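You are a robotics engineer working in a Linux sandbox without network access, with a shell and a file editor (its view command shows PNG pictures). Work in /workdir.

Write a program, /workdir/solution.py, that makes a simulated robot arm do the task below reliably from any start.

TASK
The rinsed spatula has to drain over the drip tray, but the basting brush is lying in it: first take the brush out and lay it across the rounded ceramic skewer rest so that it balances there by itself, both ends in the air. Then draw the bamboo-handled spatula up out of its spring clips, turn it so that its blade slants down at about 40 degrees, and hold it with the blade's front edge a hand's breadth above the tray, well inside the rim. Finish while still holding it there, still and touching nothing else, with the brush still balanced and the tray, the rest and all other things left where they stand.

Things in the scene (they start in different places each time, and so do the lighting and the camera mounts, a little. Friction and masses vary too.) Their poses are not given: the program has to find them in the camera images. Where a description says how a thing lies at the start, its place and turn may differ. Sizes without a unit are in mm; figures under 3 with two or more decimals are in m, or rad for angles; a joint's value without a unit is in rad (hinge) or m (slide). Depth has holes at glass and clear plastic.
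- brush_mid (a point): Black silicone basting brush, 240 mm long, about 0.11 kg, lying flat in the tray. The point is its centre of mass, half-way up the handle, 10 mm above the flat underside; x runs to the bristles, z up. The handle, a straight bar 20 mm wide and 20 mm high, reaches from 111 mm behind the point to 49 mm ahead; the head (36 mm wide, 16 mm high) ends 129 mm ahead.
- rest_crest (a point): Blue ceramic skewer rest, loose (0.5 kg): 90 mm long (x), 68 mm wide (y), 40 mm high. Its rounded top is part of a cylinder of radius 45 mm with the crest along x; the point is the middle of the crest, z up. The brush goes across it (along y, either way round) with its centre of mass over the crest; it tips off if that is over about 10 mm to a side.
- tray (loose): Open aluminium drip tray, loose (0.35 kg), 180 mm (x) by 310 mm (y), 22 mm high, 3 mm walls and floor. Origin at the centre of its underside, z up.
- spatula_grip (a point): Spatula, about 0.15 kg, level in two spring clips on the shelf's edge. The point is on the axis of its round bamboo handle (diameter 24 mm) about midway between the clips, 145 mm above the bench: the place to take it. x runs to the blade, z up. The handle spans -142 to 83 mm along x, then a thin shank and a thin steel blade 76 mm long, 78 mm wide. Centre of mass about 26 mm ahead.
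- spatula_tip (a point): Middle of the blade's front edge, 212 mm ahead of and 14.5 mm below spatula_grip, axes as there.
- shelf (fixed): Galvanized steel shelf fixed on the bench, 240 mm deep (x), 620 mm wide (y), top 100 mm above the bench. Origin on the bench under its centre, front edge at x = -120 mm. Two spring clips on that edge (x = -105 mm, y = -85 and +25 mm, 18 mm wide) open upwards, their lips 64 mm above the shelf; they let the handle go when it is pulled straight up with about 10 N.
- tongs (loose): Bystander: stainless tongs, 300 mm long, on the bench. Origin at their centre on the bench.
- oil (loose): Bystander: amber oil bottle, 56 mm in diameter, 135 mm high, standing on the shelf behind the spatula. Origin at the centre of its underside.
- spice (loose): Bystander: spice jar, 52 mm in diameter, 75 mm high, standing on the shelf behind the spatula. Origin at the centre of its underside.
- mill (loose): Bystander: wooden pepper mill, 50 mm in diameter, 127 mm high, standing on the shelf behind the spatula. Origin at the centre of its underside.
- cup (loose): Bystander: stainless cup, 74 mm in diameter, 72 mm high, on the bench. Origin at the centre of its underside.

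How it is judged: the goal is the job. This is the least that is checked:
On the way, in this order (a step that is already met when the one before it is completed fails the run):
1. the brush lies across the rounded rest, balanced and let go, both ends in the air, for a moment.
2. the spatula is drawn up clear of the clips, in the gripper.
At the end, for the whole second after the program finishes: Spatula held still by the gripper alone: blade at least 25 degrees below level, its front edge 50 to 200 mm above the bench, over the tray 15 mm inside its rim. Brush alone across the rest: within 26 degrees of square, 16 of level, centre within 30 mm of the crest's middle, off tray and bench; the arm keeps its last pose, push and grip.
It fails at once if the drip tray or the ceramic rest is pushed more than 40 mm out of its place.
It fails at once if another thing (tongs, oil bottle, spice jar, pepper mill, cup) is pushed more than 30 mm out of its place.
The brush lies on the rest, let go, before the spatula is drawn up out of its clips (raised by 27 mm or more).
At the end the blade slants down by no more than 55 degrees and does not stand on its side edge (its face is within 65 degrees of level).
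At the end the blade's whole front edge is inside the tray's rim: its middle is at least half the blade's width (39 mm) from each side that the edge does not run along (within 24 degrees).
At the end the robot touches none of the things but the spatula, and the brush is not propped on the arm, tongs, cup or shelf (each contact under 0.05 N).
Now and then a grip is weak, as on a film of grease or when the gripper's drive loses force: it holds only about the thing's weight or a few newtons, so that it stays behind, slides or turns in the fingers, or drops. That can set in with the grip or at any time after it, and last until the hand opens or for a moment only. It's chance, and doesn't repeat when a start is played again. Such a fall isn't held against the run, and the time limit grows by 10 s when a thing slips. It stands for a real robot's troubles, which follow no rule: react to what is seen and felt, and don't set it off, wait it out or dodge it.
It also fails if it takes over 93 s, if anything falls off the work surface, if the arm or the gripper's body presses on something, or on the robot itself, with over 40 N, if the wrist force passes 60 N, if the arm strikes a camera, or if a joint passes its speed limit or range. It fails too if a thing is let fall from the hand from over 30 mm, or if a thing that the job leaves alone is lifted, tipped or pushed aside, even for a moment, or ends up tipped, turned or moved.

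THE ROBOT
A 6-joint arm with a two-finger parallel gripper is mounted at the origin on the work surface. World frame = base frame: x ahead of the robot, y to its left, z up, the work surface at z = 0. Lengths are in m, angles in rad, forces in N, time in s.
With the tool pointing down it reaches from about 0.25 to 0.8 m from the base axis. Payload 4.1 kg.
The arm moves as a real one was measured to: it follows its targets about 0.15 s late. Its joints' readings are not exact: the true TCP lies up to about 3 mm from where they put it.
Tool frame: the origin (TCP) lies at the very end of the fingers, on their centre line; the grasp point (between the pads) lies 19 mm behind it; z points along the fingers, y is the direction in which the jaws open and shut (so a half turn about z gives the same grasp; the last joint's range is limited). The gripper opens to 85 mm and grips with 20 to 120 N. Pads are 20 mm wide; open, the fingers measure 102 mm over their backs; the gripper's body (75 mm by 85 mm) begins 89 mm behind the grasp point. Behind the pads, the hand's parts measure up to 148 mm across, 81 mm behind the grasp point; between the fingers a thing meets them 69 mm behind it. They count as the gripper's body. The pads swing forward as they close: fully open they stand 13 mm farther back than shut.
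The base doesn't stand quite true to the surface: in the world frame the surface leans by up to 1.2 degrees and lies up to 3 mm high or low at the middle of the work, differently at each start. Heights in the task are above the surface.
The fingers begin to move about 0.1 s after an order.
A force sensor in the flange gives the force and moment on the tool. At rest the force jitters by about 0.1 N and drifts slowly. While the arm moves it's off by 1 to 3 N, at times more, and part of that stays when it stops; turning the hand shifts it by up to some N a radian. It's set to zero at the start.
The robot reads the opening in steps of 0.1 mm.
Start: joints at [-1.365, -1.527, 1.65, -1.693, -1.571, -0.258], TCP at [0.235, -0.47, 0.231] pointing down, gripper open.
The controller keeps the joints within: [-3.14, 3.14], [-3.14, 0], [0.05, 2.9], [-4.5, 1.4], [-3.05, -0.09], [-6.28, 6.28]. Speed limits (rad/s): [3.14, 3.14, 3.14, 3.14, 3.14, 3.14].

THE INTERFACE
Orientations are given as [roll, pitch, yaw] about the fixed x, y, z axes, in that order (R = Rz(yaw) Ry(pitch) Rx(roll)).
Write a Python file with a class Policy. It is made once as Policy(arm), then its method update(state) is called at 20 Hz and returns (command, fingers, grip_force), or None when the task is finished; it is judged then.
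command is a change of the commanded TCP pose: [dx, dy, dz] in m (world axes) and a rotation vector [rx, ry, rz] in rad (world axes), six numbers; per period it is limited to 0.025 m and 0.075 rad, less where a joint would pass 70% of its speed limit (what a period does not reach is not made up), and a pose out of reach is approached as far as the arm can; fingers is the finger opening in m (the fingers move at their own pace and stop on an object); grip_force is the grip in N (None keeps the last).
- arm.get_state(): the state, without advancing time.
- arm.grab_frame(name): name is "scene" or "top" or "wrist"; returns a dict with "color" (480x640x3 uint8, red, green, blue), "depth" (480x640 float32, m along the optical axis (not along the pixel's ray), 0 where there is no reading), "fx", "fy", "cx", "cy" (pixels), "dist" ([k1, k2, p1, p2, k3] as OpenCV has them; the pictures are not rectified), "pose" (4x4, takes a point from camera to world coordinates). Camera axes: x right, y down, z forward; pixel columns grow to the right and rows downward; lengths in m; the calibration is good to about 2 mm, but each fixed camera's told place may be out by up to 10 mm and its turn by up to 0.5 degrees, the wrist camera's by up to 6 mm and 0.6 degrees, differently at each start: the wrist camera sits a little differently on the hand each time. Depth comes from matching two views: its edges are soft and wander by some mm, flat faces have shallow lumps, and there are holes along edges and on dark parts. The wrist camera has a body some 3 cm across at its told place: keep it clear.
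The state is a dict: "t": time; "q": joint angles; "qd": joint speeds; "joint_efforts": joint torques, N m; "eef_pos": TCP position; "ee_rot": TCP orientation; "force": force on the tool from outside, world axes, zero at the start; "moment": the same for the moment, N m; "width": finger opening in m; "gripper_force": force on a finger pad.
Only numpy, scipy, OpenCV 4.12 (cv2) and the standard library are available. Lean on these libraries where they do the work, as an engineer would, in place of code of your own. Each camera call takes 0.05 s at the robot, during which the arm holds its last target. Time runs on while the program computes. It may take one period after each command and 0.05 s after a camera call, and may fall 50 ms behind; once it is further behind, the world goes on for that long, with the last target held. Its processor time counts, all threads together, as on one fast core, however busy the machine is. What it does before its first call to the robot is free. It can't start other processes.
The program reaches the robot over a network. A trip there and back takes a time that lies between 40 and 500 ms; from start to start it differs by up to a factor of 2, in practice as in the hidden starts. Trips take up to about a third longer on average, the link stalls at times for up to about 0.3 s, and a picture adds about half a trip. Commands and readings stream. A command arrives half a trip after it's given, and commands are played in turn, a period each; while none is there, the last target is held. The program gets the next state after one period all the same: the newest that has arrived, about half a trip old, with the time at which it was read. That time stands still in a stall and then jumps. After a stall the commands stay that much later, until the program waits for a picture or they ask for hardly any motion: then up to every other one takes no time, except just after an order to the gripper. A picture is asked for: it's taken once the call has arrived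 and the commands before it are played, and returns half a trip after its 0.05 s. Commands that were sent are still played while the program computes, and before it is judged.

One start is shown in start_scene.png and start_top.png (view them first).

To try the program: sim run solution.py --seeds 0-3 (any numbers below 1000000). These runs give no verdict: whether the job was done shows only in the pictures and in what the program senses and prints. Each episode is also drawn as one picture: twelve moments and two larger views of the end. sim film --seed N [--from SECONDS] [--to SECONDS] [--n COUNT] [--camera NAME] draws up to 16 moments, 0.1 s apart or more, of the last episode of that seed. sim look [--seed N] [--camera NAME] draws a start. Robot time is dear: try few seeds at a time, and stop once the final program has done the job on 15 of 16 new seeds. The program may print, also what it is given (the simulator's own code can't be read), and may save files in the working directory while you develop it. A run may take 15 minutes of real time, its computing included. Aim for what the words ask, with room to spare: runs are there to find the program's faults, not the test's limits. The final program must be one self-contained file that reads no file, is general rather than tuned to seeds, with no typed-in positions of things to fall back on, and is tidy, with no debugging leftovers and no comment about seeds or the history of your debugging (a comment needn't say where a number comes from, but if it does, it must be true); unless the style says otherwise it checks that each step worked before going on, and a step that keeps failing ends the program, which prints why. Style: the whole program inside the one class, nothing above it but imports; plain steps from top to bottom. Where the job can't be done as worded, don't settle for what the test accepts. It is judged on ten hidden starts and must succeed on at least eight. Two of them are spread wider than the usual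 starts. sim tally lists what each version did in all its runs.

View /workdir/start_scene.png

View /workdir/start_top.png

```bash
cd /workdir; ls -la; sim --help; sim run --help; sim look --help; sim film --help; nproc; python3 -V
```

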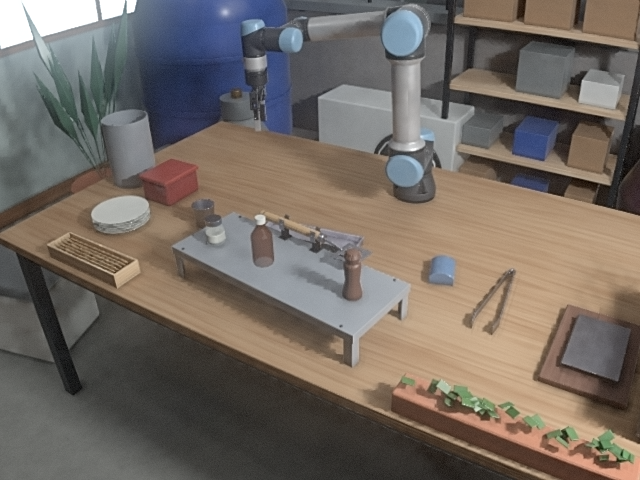

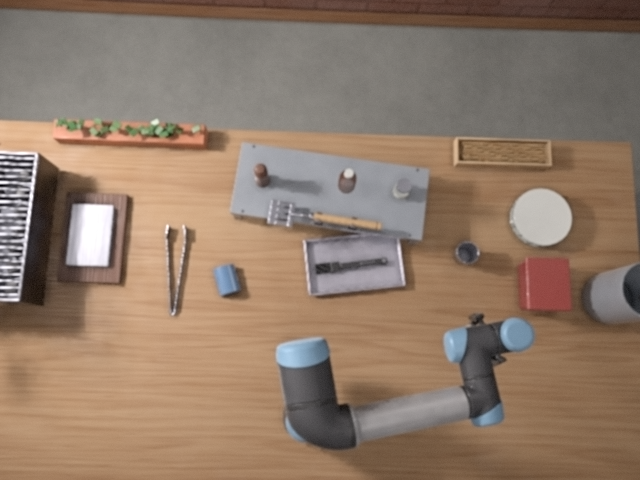

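```text
total 800
drwxr-xr-x  3 agent agent   4096 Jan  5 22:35 .
drwxr-xr-x 23 root  root    4096 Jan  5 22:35 ..
drwxr-xr-x  2 agent agent   4096 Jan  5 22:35 pics
-rw-r--r--  1 agent agent 440228 Jan  1  1970 start_scene.png
-rw-r--r--  1 agent agent 361949 Jan  1  1970 start_top.png
usage: sim [-h] {run,look,film,tally} ...

positional arguments:
  {run,look,film,tally}

options:
  -h, --help            show this help message and exit
usage: sim run [-h] [--seeds SEEDS] [--film] program

positional arguments:
  program

options:
  -h, --help     show this help message and exit
  --seeds SEEDS
  --film
usage: sim look [-h] [--seed SEED] [--camera CAMERA]

options:
  -h, --help       show this help message and exit
  --seed SEED
  --camera CAMERA
usage: sim film [-h] [--seed SEED] [--from START] [--to STOP] [--n N]
                [--camera CAMERA]

options:
  -h, --help       show this help message and exit
  --seed SEED
  --from START
  --to STOP
  --n N
  --camera CAMERA
4
Python 3.13.15
```

```bash
cd /workdir; mkdir -p d; cat > probe.py <<'E'
import numpy as np, pickle, time
class Policy:
    def __init__(s, arm):
        s.arm=arm
    def update(s, st):
        print(st)
        fr={}
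        for n in ("scene","top","wrist"):
            fr[n]=s.arm.grab_frame(n); print(n, s.arm.get_state()['t'],{k:v for k,v in fr[n].items() if k not in('color','depth')})
        pickle.dump((st,fr),open('d/p_%d.pkl'%(abs(fr['top']['pose'][0,3])*1e6),'wb'))
        return None
E
sim run probe.py --seeds 0-5; ls d pics
```

```text
seed 0: ran (2.23 s)
  peaks (forces smoothed over 0.04 s; joint_speed as a share of its limit): {'wrist_N': 0.03, 'joint_speed': 0.0}
  printed:
    {'t': 0.0, 'q': array([-1.365108, -1.527108,  1.649616, -1.6932  , -1.5708  , -0.25812 ]), 'qd': array([ 0.00051622, -0.00022412, -0.00121341, -0.00049623, -0.00095831,
           -0.00037048]), 'joint_efforts': array([-1.80805252e-01, -2.44102231e+01, -2.29919710e+01, -2.57745674e+00,
           -4.49062369e-03,  1.71589016e-02]), 'eef_pos': array([ 0.23484527, -0.46952374,  0.23115494]), 'ee_rot': array([-3.14156957e+00,  1.01808248e-04, -1.10698800e+00]), 'force': array([0., 0., 0.]), 'moment': array([-4.26964389e-05, -6.00752536e-04,  3.63401457e-04]), 'gripper_force': 0.0, 'width': 0.085412}
    scene 0.225 {'fx': 587.6328611153434, 'fy': 587.6328611153434, 'cx': 324.6680261006356, 'cy': 238.2939317269564, 'dist': array([-0.16600084,  0.        ,  0.        ,  0.        ,  0.        ]), 'pose': array([[-0.53164484,  0.44120815, -0.72297243,  1.70056452],
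           [ 0.8467051 ,  0.29810422, -0.44070891,  0.7097972 ],
           [ 0.02107677, -0.84644506, -0.53205876,  0.96907233],
           [ 0.        ,  0.        ,  0.        ,  1.        ]])}
    top 0.525 {'fx': 581.1977701962757, 'fy': 581.1977701962757, 'cx': 321.8891430203709, 'cy': 246.17317019535705, 'dist': array([0.03550822, 0.        , 0.        , 0.        , 0.        ]), 'pose': array([[-0.02139785, -0.9776284 ,  0.20924826,  0.1661468 ],
           [-0.99967832,  0.02377244,  0.0088395 , -0.04051343],
           [-0.01361609, -0.2089918 , -0.9778226 ,  1.89622439],
           [ 0.        ,  0.        ,  0.        ,  1.        ]])}
    wrist 0.8417 {'fx': 339.941040101836, 'fy': 339.941040101836, 'cx': 317.51607633059336, 'cy': 235.96826612039183, 'dist': array([-0.00779,  0.     ,  0.     ,  0.     ,  0.     ]), 'pose': array([[-0.89426111, -0.43151059, -0.1187252 ,  0.26454468],
           [-0.44754355,  0.86141442,  0.24014571, -0.54427986],
           [-0.00135382,  0.26788767, -0.9634492 ,  0.42021641],
           [ 0.        ,  0.        ,  0.        ,  1.        ]])}
seed 1: ran (2.22 s)
  peaks (forces smoothed over 0.04 s; joint_speed as a share of its limit): {'wrist_N': 0.02, 'joint_speed': 0.0}
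  printed:
    {'t': 0.0, 'q': array([-1.365096, -1.527096,  1.649604, -1.693212, -1.5708  , -0.258096]), 'qd': array([-5.06883697e-05,  2.70423411e-04, -7.28343387e-04,  1.43726824e-04,
            9.15385409e-04,  8.13693989e-04]), 'joint_efforts': array([  0.42835641, -24.82064933, -22.931382  ,  -2.55604302,
             0.07371755,   0.03995339]), 'eef_pos': array([ 0.2348527 , -0.46952953,  0.23115592]), 'ee_rot': array([-3.14157264e+00,  9.02062690e-05, -1.10700000e+00]), 'force': array([0., 0., 0.]), 'moment': array([0.00696306, 0.00464177, 0.00262376]), 'gripper_force': 0.0, 'width': 0.085412}
    scene 0.225 {'fx': 587.6328611153434, 'fy': 587.6328611153434, 'cx': 324.6680261006356, 'cy': 238.2939317269564, 'dist': array([-0.16600084,  0.        ,  0.        ,  0.        ,  0.        ]), 'pose': array([[-0.51807898,  0.42653247, -0.74139343,  1.71974501],
           [ 0.85517535,  0.2749352 , -0.43941525,  0.70128946],
           [ 0.01641028, -0.86167319, -0.5071982 ,  0.89617159],
           [ 0.        ,  0.        ,  0.        ,  1.        ]])}
    top 0.525 {'fx': 581.1977701962757, 'fy': 581.1977701962757, 'cx': 321.8891430203709, 'cy': 246.17317019535705, 'dist': array([0.03550822, 0.        , 0.        , 0.        , 0.        ]), 'pose': array([[-0.03260701, -0.97960579,  0.19826565,  0.17475455],
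           [-0.99941298,  0.0340435 ,  0.00383996, -0.00522351],
           [-0.01051131, -0.19802406, -0.9801408 ,  1.9176885 ],
           [ 0.        ,  0.        ,  0.        ,  1.        ]])}
    wrist 0.8333 {'fx': 339.941040101836, 'fy': 339.941040101836, 'cx': 317.51607633059336, 'cy': 235.96826612039183, 'dist': array([-0.00779,  0.     ,  0.     ,  0.     ,  0.     ]), 'pose': array([[-0.89426107, -0.43151067, -0.11872525,  0.26454164],
           [-0.44754364,  0.86141437,  0.24014575, -0.54428087],
           [-0.00135382,  0.26788772, -0.96344919,  0.42021003],
           [ 0.        ,  0.        ,  0.        ,  1.        ]])}
seed 2: ran (2.04 s)
  peaks (forces smoothed over 0.04 s; joint_speed as a share of its limit): {'wrist_N': 0.03, 'joint_speed': 0.0}
  printed:
    {'t': 0.0, 'q': array([-1.365084, -1.527096,  1.649604, -1.6932  , -1.570812, -0.258084]), 'qd': array([-1.59174610e-04, -2.68135288e-04,  2.34091278e-04,  5.51074699e-04,
            4.69731506e-05, -8.01974244e-04]), 'joint_efforts': array([-3.20720242e-01, -2.44253478e+01, -2.30002450e+01, -2.58121999e+00,
           -7.93101922e-03, -3.08626950e-02]), 'eef_pos': array([ 0.23485395, -0.46952385,  0.23115472]), 'ee_rot': array([-3.14158118e+00,  1.04871820e-04, -1.10700000e+00]), 'force': array([0., 0., 0.]), 'moment': array([-0.00010689,  0.00101158,  0.00076283]), 'gripper_force': 0.0, 'width': 0.085412}
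    scene 0.1833 {'fx': 587.6328611153434, 'fy': 587.6328611153434, 'cx': 324.6680261006356, 'cy': 238.2939317269564, 'dist': array([-0.16600084,  0.        ,  0.        ,  0.        ,  0.        ]), 'pose': array([[-0.52789006,  0.45567387, -0.71672408,  1.71490885],
           [ 0.8492729 ,  0.27503947, -0.45065378,  0.71677411],
           [-0.00822374, -0.84658999, -0.53218207,  0.95425679],
           [ 0.        ,  0.        ,  0.        ,  1.        ]])}
    top 0.425 {'fx': 581.1977701962757, 'fy': 581.1977701962757, 'cx': 321.8891430203709, 'cy': 246.17317019535705, 'dist': array([0.03550822, 0.        , 0.        , 0.        , 0.        ]), 'pose': array([[-6.04601657e-02, -9.74001378e-01,  2.18325182e-01,
             1.51212971e-01],
           [-9.98091890e-01,  6.17384989e-02, -9.68363070e-04,
            -1.89289641e-02],
           [-1.25358820e-02, -2.17967141e-01, -9.75875595e-01,
             1.91941430e+00],
           [ 0.00000000e+00,  0.00000000e+00,  0.00000000e+00,
             1.00000000e+00]])}
    wrist 0.675 {'fx': 339.941040101836, 'fy': 339.941040101836, 'cx': 317.51607633059336, 'cy': 235.96826612039183, 'dist': array([-0.00779,  0.     ,  0.     ,  0.     ,  0.     ]), 'pose': array([[-0.89426101, -0.43151079, -0.11872527,  0.26453891],
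           [-0.44754376,  0.86141429,  0.24014579, -0.54429202],
           [-0.00135386,  0.26788777, -0.96344917,  0.42020434],
           [ 0.        ,  0.        ,  0.        ,  1.        ]])}
seed 3: ran (2.43 s)
  peaks (forces smoothed over 0.04 s; joint_speed as a share of its limit): {'wrist_N': 0.03, 'joint_speed': 0.0}
  printed:
    {'t': 0.0, 'q': array([-1.365096, -1.527096,  1.649592, -1.6932  , -1.570776, -0.258096]), 'qd': array([-9.53666082e-04,  2.70704160e-04,  5.97822889e-04, -5.21480630e-05,
           -4.74989911e-04, -4.52624428e-04]), 'joint_efforts': array([-5.32615893e-01, -2.49440539e+01, -2.29602952e+01, -2.51415638e+00,
           -1.18629628e-02, -6.08084026e-03]), 'eef_pos': array([ 0.23486006, -0.46952858,  0.23116058]), 'ee_rot': array([-3.14154943e+00,  8.40805070e-05, -1.10700000e+00]), 'force': array([0., 0., 0.]), 'moment': array([-0.00548163,  0.00085857,  0.00417879]), 'gripper_force': 0.0, 'width': 0.085412}
    scene 0.2667 {'fx': 587.6328611153434, 'fy': 587.6328611153434, 'cx': 324.6680261006356, 'cy': 238.2939317269564, 'dist': array([-0.16600084,  0.        ,  0.        ,  0.        ,  0.        ]), 'pose': array([[-0.52933796,  0.46507039, -0.70958499,  1.69982193],
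           [ 0.84829541,  0.27631701, -0.45171208,  0.70989015],
           [-0.01400751, -0.84104604, -0.54078216,  0.96713152],
           [ 0.        ,  0.        ,  0.        ,  1.        ]])}
    top 0.6333 {'fx': 581.1977701962757, 'fy': 581.1977701962757, 'cx': 321.8891430203709, 'cy': 246.17317019535705, 'dist': array([0.03550822, 0.        , 0.        , 0.        , 0.        ]), 'pose': array([[ 0.02317126, -0.97685084,  0.21266294,  0.13248202],
           [-0.99972438, -0.02183718,  0.0086202 , -0.01986579],
           [-0.00377669, -0.21280407, -0.97708759,  1.91125988],
           [ 0.        ,  0.        ,  0.        ,  1.        ]])}
    wrist 1.0167 {'fx': 339.941040101836, 'fy': 339.941040101836, 'cx': 317.51607633059336, 'cy': 235.96826612039183, 'dist': array([-0.00779,  0.     ,  0.     ,  0.     ,  0.     ]), 'pose': array([[-0.89426101, -0.43151082, -0.11872517,  0.26454279],
           [-0.44754376,  0.8614143 ,  0.24014577, -0.54428313],
           [-0.00135395,  0.26788771, -0.96344919,  0.42021222],
           [ 0.        ,  0.        ,  0.        ,  1.        ]])}
seed 4: ran (2.13 s)
  peaks (forces smoothed over 0.04 s; joint_speed as a share of its limit): {'wrist_N': 0.03, 'joint_speed': 0.0}
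  printed:
    {'t': 0.0, 'q': array([-1.365096, -1.527096,  1.649604, -1.693188, -1.570788, -0.258096]), 'qd': array([-3.52418542e-04,  2.59973421e-05, -1.78851100e-04, -5.10522539e-04,
           -8.48317091e-04,  3.57651527e-04]), 'joint_efforts': array([ 3.60810526e-01, -2.50297823e+01, -2.29513088e+01, -2.54064326e+00,
           -1.51354024e-02, -2.34814949e-02]), 'eef_pos': array([ 0.23485481, -0.46952153,  0.23115352]), 'ee_rot': array([-3.14155491e+00,  1.10348453e-04, -1.10700000e+00]), 'force': array([0., 0., 0.]), 'moment': array([ 0.0009724 , -0.00181871,  0.00851067]), 'gripper_force': 0.0, 'width': 0.085412}
    scene 0.2 {'fx': 587.6328611153434, 'fy': 587.6328611153434, 'cx': 324.6680261006356, 'cy': 238.2939317269564, 'dist': array([-0.16600084,  0.        ,  0.        ,  0.        ,  0.        ]), 'pose': array([[-0.52053937,  0.42834703, -0.7386187 ,  1.72694786],
           [ 0.85383191,  0.25796218, -0.45213558,  0.74256975],
           [-0.00313524, -0.86601059, -0.50001583,  0.93160242],
           [ 0.        ,  0.        ,  0.        ,  1.        ]])}
    top 0.475 {'fx': 581.1977701962757, 'fy': 581.1977701962757, 'cx': 321.8891430203709, 'cy': 246.17317019535705, 'dist': array([0.03550822, 0.        , 0.        , 0.        , 0.        ]), 'pose': array([[ 0.05733809, -0.97748167,  0.20308108,  0.16743397],
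           [-0.99833664, -0.0573657 ,  0.00575531, -0.01424406],
           [ 0.00602418, -0.20307328, -0.97914501,  1.92066704],
           [ 0.        ,  0.        ,  0.        ,  1.        ]])}
    wrist 0.7583 {'fx': 339.941040101836, 'fy': 339.941040101836, 'cx': 317.51607633059336, 'cy': 235.96826612039183, 'dist': array([-0.00779,  0.     ,  0.     ,  0.     ,  0.     ]), 'pose': array([[-0.89426107, -0.43151068, -0.11872517,  0.26454149],
           [-0.44754363,  0.86141432,  0.24014592, -0.54427767],
           [-0.00135396,  0.26788784, -0.96344915,  0.42020949],
           [ 0.        ,  0.        ,  0.        ,  1.        ]])}
seed 5: ran (2.07 s)
  peaks (forces smoothed over 0.04 s; joint_speed as a share of its limit): {'wrist_N': 0.02, 'joint_speed': 0.0}
  printed:
    {'t': 0.0, 'q': array([-1.365096, -1.527108,  1.649604, -1.693212, -1.570788, -0.25812 ]), 'qd': array([ 2.64769723e-04,  1.16326255e-03, -6.54018781e-04, -8.41375015e-04,
            4.31215740e-04, -9.37583566e-05]), 'joint_efforts': array([-3.11096176e-01, -2.43716904e+01, -2.30694820e+01, -2.55139384e+00,
           -5.25879623e-02,  1.99571678e-02]), 'eef_pos': array([ 0.23485615, -0.46952798,  0.23116201]), 'ee_rot': array([-3.14156410e+00,  7.55401702e-05, -1.10697600e+00]), 'force': array([0., 0., 0.]), 'moment': array([-0.00819059, -0.00288072, -0.00069877]), 'gripper_force': 0.0, 'width': 0.085412}
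    scene 0.1917 {'fx': 587.6328611153434, 'fy': 587.6328611153434, 'cx': 324.6680261006356, 'cy': 238.2939317269564, 'dist': array([-0.16600084,  0.        ,  0.        ,  0.        ,  0.        ]), 'pose': array([[-0.54709462,  0.42319355, -0.72221513,  1.70881237],
           [ 0.83637498,  0.31153314, -0.4510255 ,  0.69456547],
           [ 0.03412287, -0.85079629, -0.5243866 ,  0.95389423],
           [ 0.        ,  0.        ,  0.        ,  1.        ]])}
    top 0.4417 {'fx': 581.1977701962757, 'fy': 581.1977701962757, 'cx': 321.8891430203709, 'cy': 246.17317019535705, 'dist': array([0.03550822, 0.        , 0.        , 0.        , 0.        ]), 'pose': array([[-0.07471985, -0.97530266,  0.2078501 ,  0.15576876],
           [-0.99700431,  0.07724104,  0.00402873, -0.02946889],
           [-0.01998379, -0.20692642, -0.97815239,  1.90124254],
           [ 0.        ,  0.        ,  0.        ,  1.        ]])}
    wrist 0.7083 {'fx': 339.941040101836, 'fy': 339.941040101836, 'cx': 317.51607633059336, 'cy': 235.96826612039183, 'dist': array([-0.00779,  0.     ,  0.     ,  0.     ,  0.     ]), 'pose': array([[-0.89426098, -0.43151084, -0.11872525,  0.26454088],
           [-0.44754381,  0.86141425,  0.24014584, -0.54429154],
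           [-0.00135391,  0.2678878 , -0.96344916,  0.4202083 ],
           [ 0.        ,  0.        ,  0.        ,  1.        ]])}
6 run
d:
p_132482.pkl
p_151212.pkl
p_155768.pkl
p_166146.pkl
p_167433.pkl
p_174754.pkl

pics:
```

```bash
cd /workdir; cat > u.py <<'E'
import numpy as np, cv2, pickle, glob
from scipy.spatial.transform import Rotation as Rot
def cloud(f):
    K=np.array([[f['fx'],0,f['cx']],[0,f['fy'],f['cy']],[0,0,1]])
    u,v=np.meshgrid(np.arange(640.),np.arange(480.))
    n=cv2.undistortPoints(np.stack([u,v],-1).reshape(-1,1,2),K,f['dist']).reshape(480,640,2)
    r=np.dstack([n,np.ones((480,640))])
    return (r*f['depth'][...,None])@f['pose'][:3,:3].T+f['pose'][:3,3]
def hm(f,lo=-.02,hi=.18):
    z=cloud(f)[...,2]
    im=cv2.applyColorMap(np.clip((z-lo)/(hi-lo)*255,0,255).astype('u1'),cv2.COLORMAP_TURBO); im[f['depth']==0]=0
    return im
E
python3 -c "
from u import *
rows=[]
for p in sorted(glob.glob('d/p_*')):
    st,fr=pickle.load(open(p,'rb')); f=fr['top']
    rows.append(np.hstack([cv2.resize(x[110:350,120:520],None,fx=1.25,fy=1.25) for x in (f['color'][...,::-1],hm(f))]))
cv2.imwrite('a.png',np.hstack([np.vstack(rows[:3]),np.vstack(rows[3:])]))
f=fr['wrist'];g=fr['scene'];cv2.imwrite('b.png',np.vstack([np.hstack([f['color'][...,::-1],hm(f)]),np.hstack([g['color'][...,::-1],hm(g)])]))
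T=np.eye(4);T[:3,:3]=Rot.from_euler('xyz',st['ee_rot']).as_matrix();T[:3,3]=st['eef_pos'];print(np.linalg.inv(T)@f['pose'])
"
```

View /workdir/a.png

View /workdir/b.png

```text
[[ 2.20898188e-04 -9.63474128e-01 -2.67801337e-01  8.01188458e-02]
 [ 9.99999086e-01  5.70018711e-04 -1.22590984e-03  6.88334825e-03]
 [ 1.33378419e-03 -2.67800821e-01  9.63473373e-01 -1.89061477e-01]
 [ 0.00000000e+00  0.00000000e+00  0.00000000e+00  1.00000000e+00]]
```

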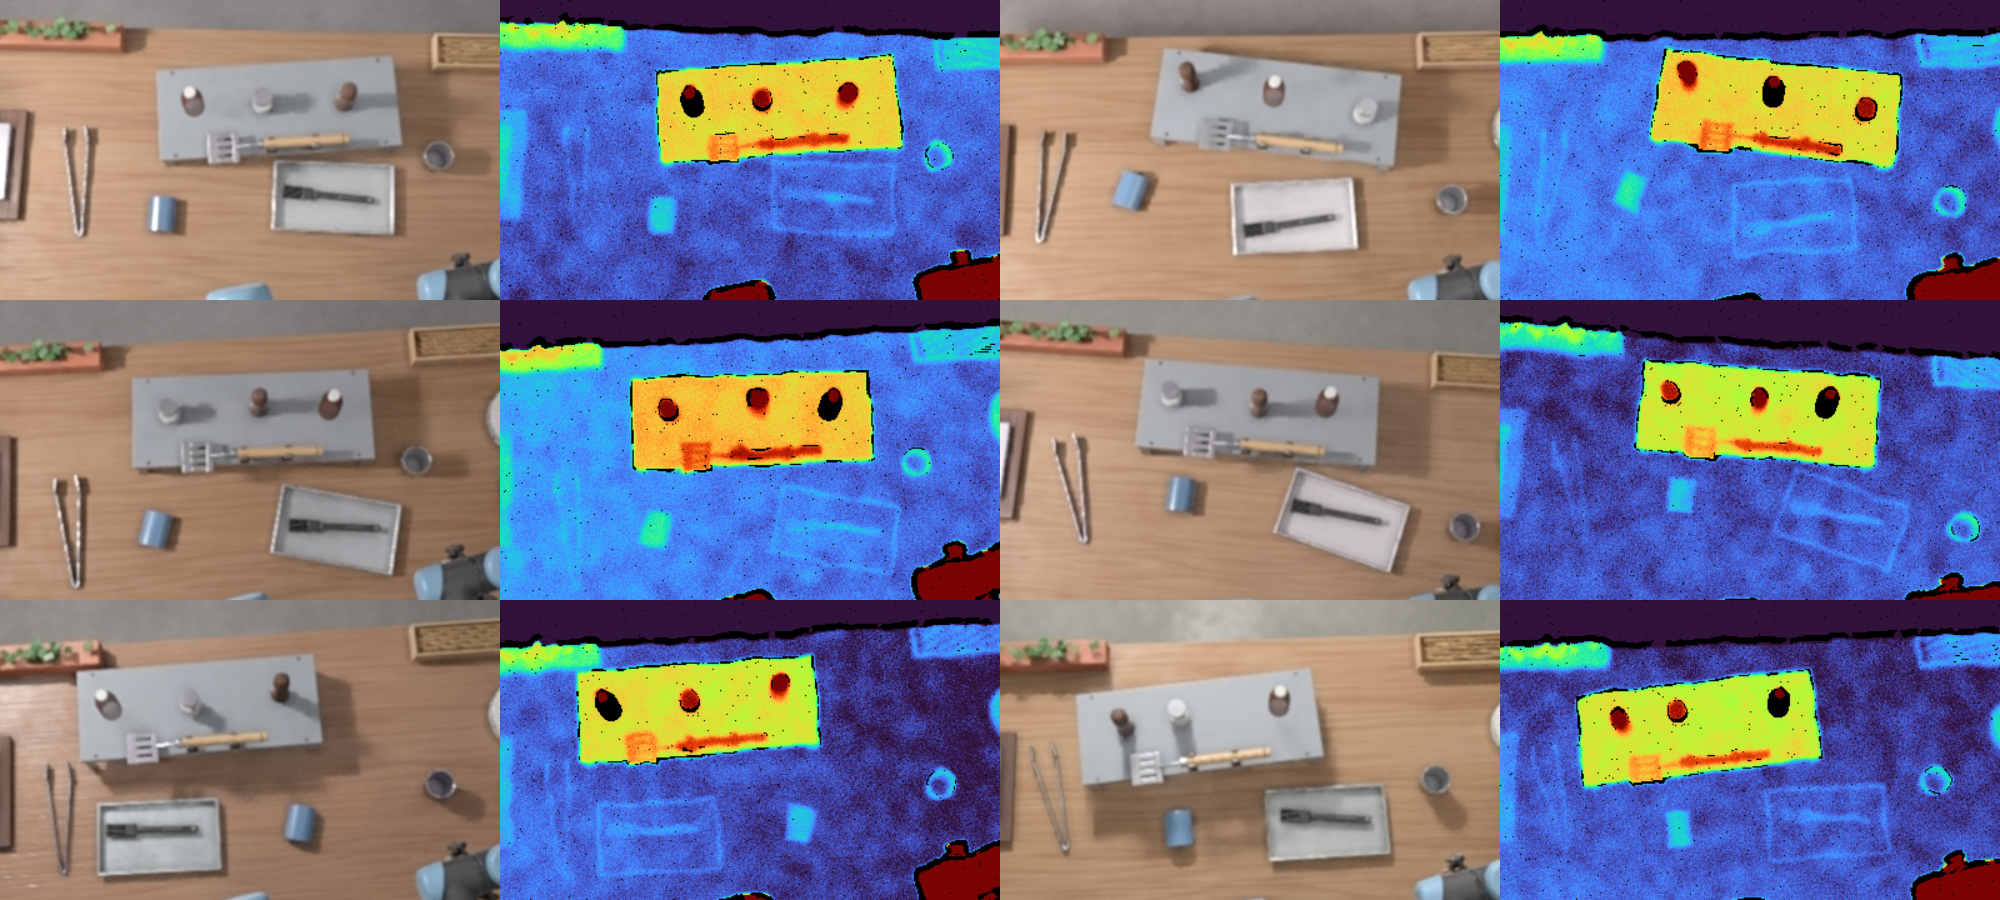

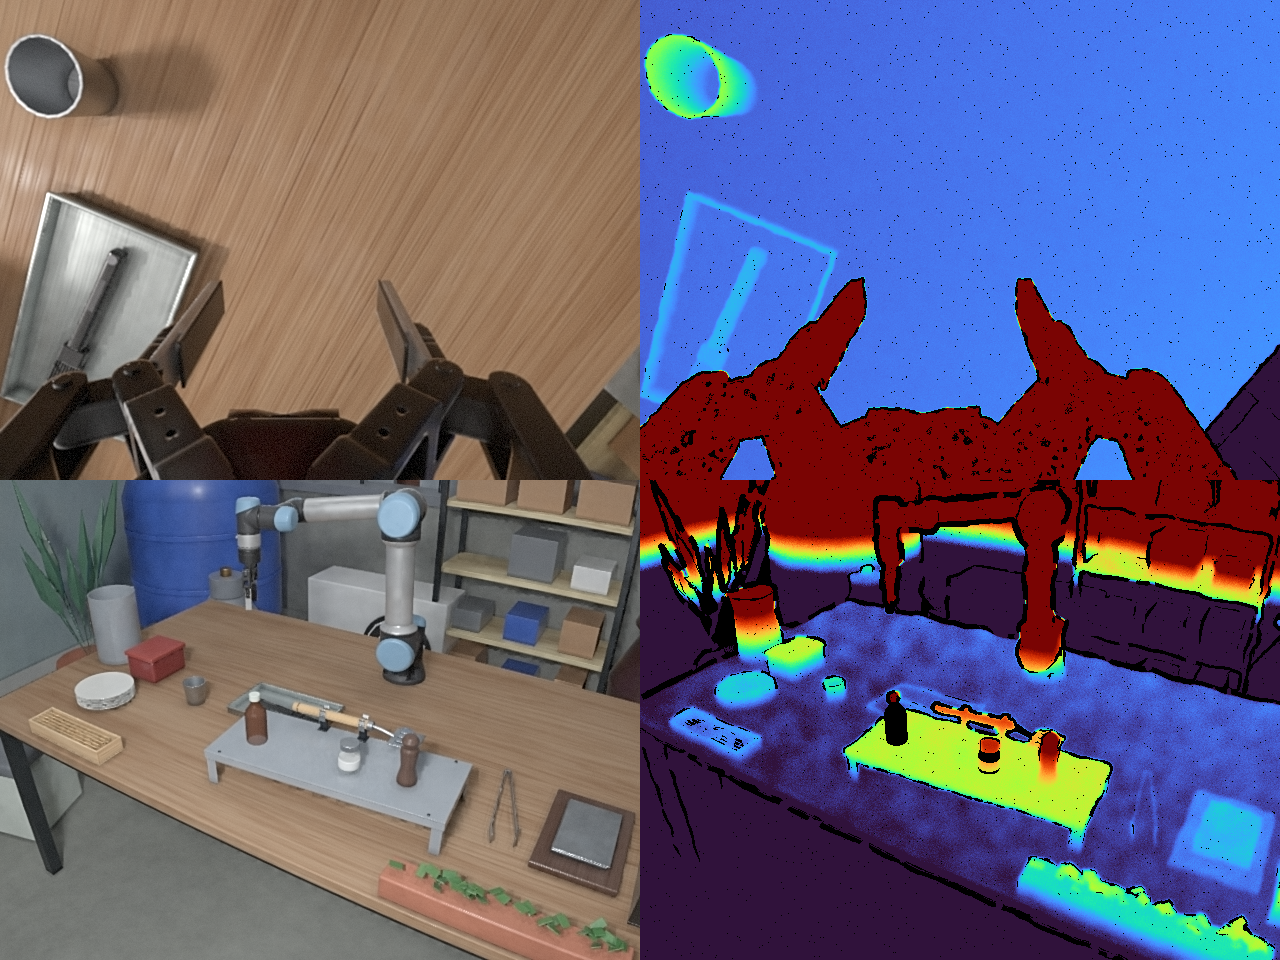

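```bash
cd /workdir; for s in $(seq 10 33); do sim look --seed $s --camera top; done | tail -2; ls pics | head -3
python3 -c "
from u import *
ims=[cv2.imread(p)[90:370,100:560] for p in sorted(glob.glob('pics/*top*'))][:24]
cv2.imwrite('a.png',np.vstack([np.hstack(ims[i:i+4]) for i in range(0,24,4)]))
rows=[]
for p in sorted(glob.glob('d/p_*')):
    st,fr=pickle.load(open(p,'rb')); f=fr['wrist']
    d=cv2.applyColorMap(np.clip((f['depth']-.1)/.12*255,0,255).astype('u1'),cv2.COLORMAP_TURBO)
    rows.append(np.hstack([cv2.resize(x[250:410,150:450],None,fx=1.6,fy=1.6) for x in (f['color'][...,::-1],d)]))
cv2.imwrite('b.png',np.hstack([np.vstack(rows[:3]),np.vstack(rows[3:])]))
"
```

View /workdir/a.png

View /workdir/b.png

```text
picture: /workdir/pics/look_23.png
picture: /workdir/pics/look_24.png
look_1.png
look_10.png
look_11.png
Traceback (most recent call last):
  File "<string>", line 4, in <module>
    cv2.imwrite('a.png',np.vstack([np.hstack(ims[i:i+4]) for i in range(0,24,4)]))
                                   ~~~~~~~~~^^^^^^^^^^^^
ValueError: need at least one array to concatenate
```

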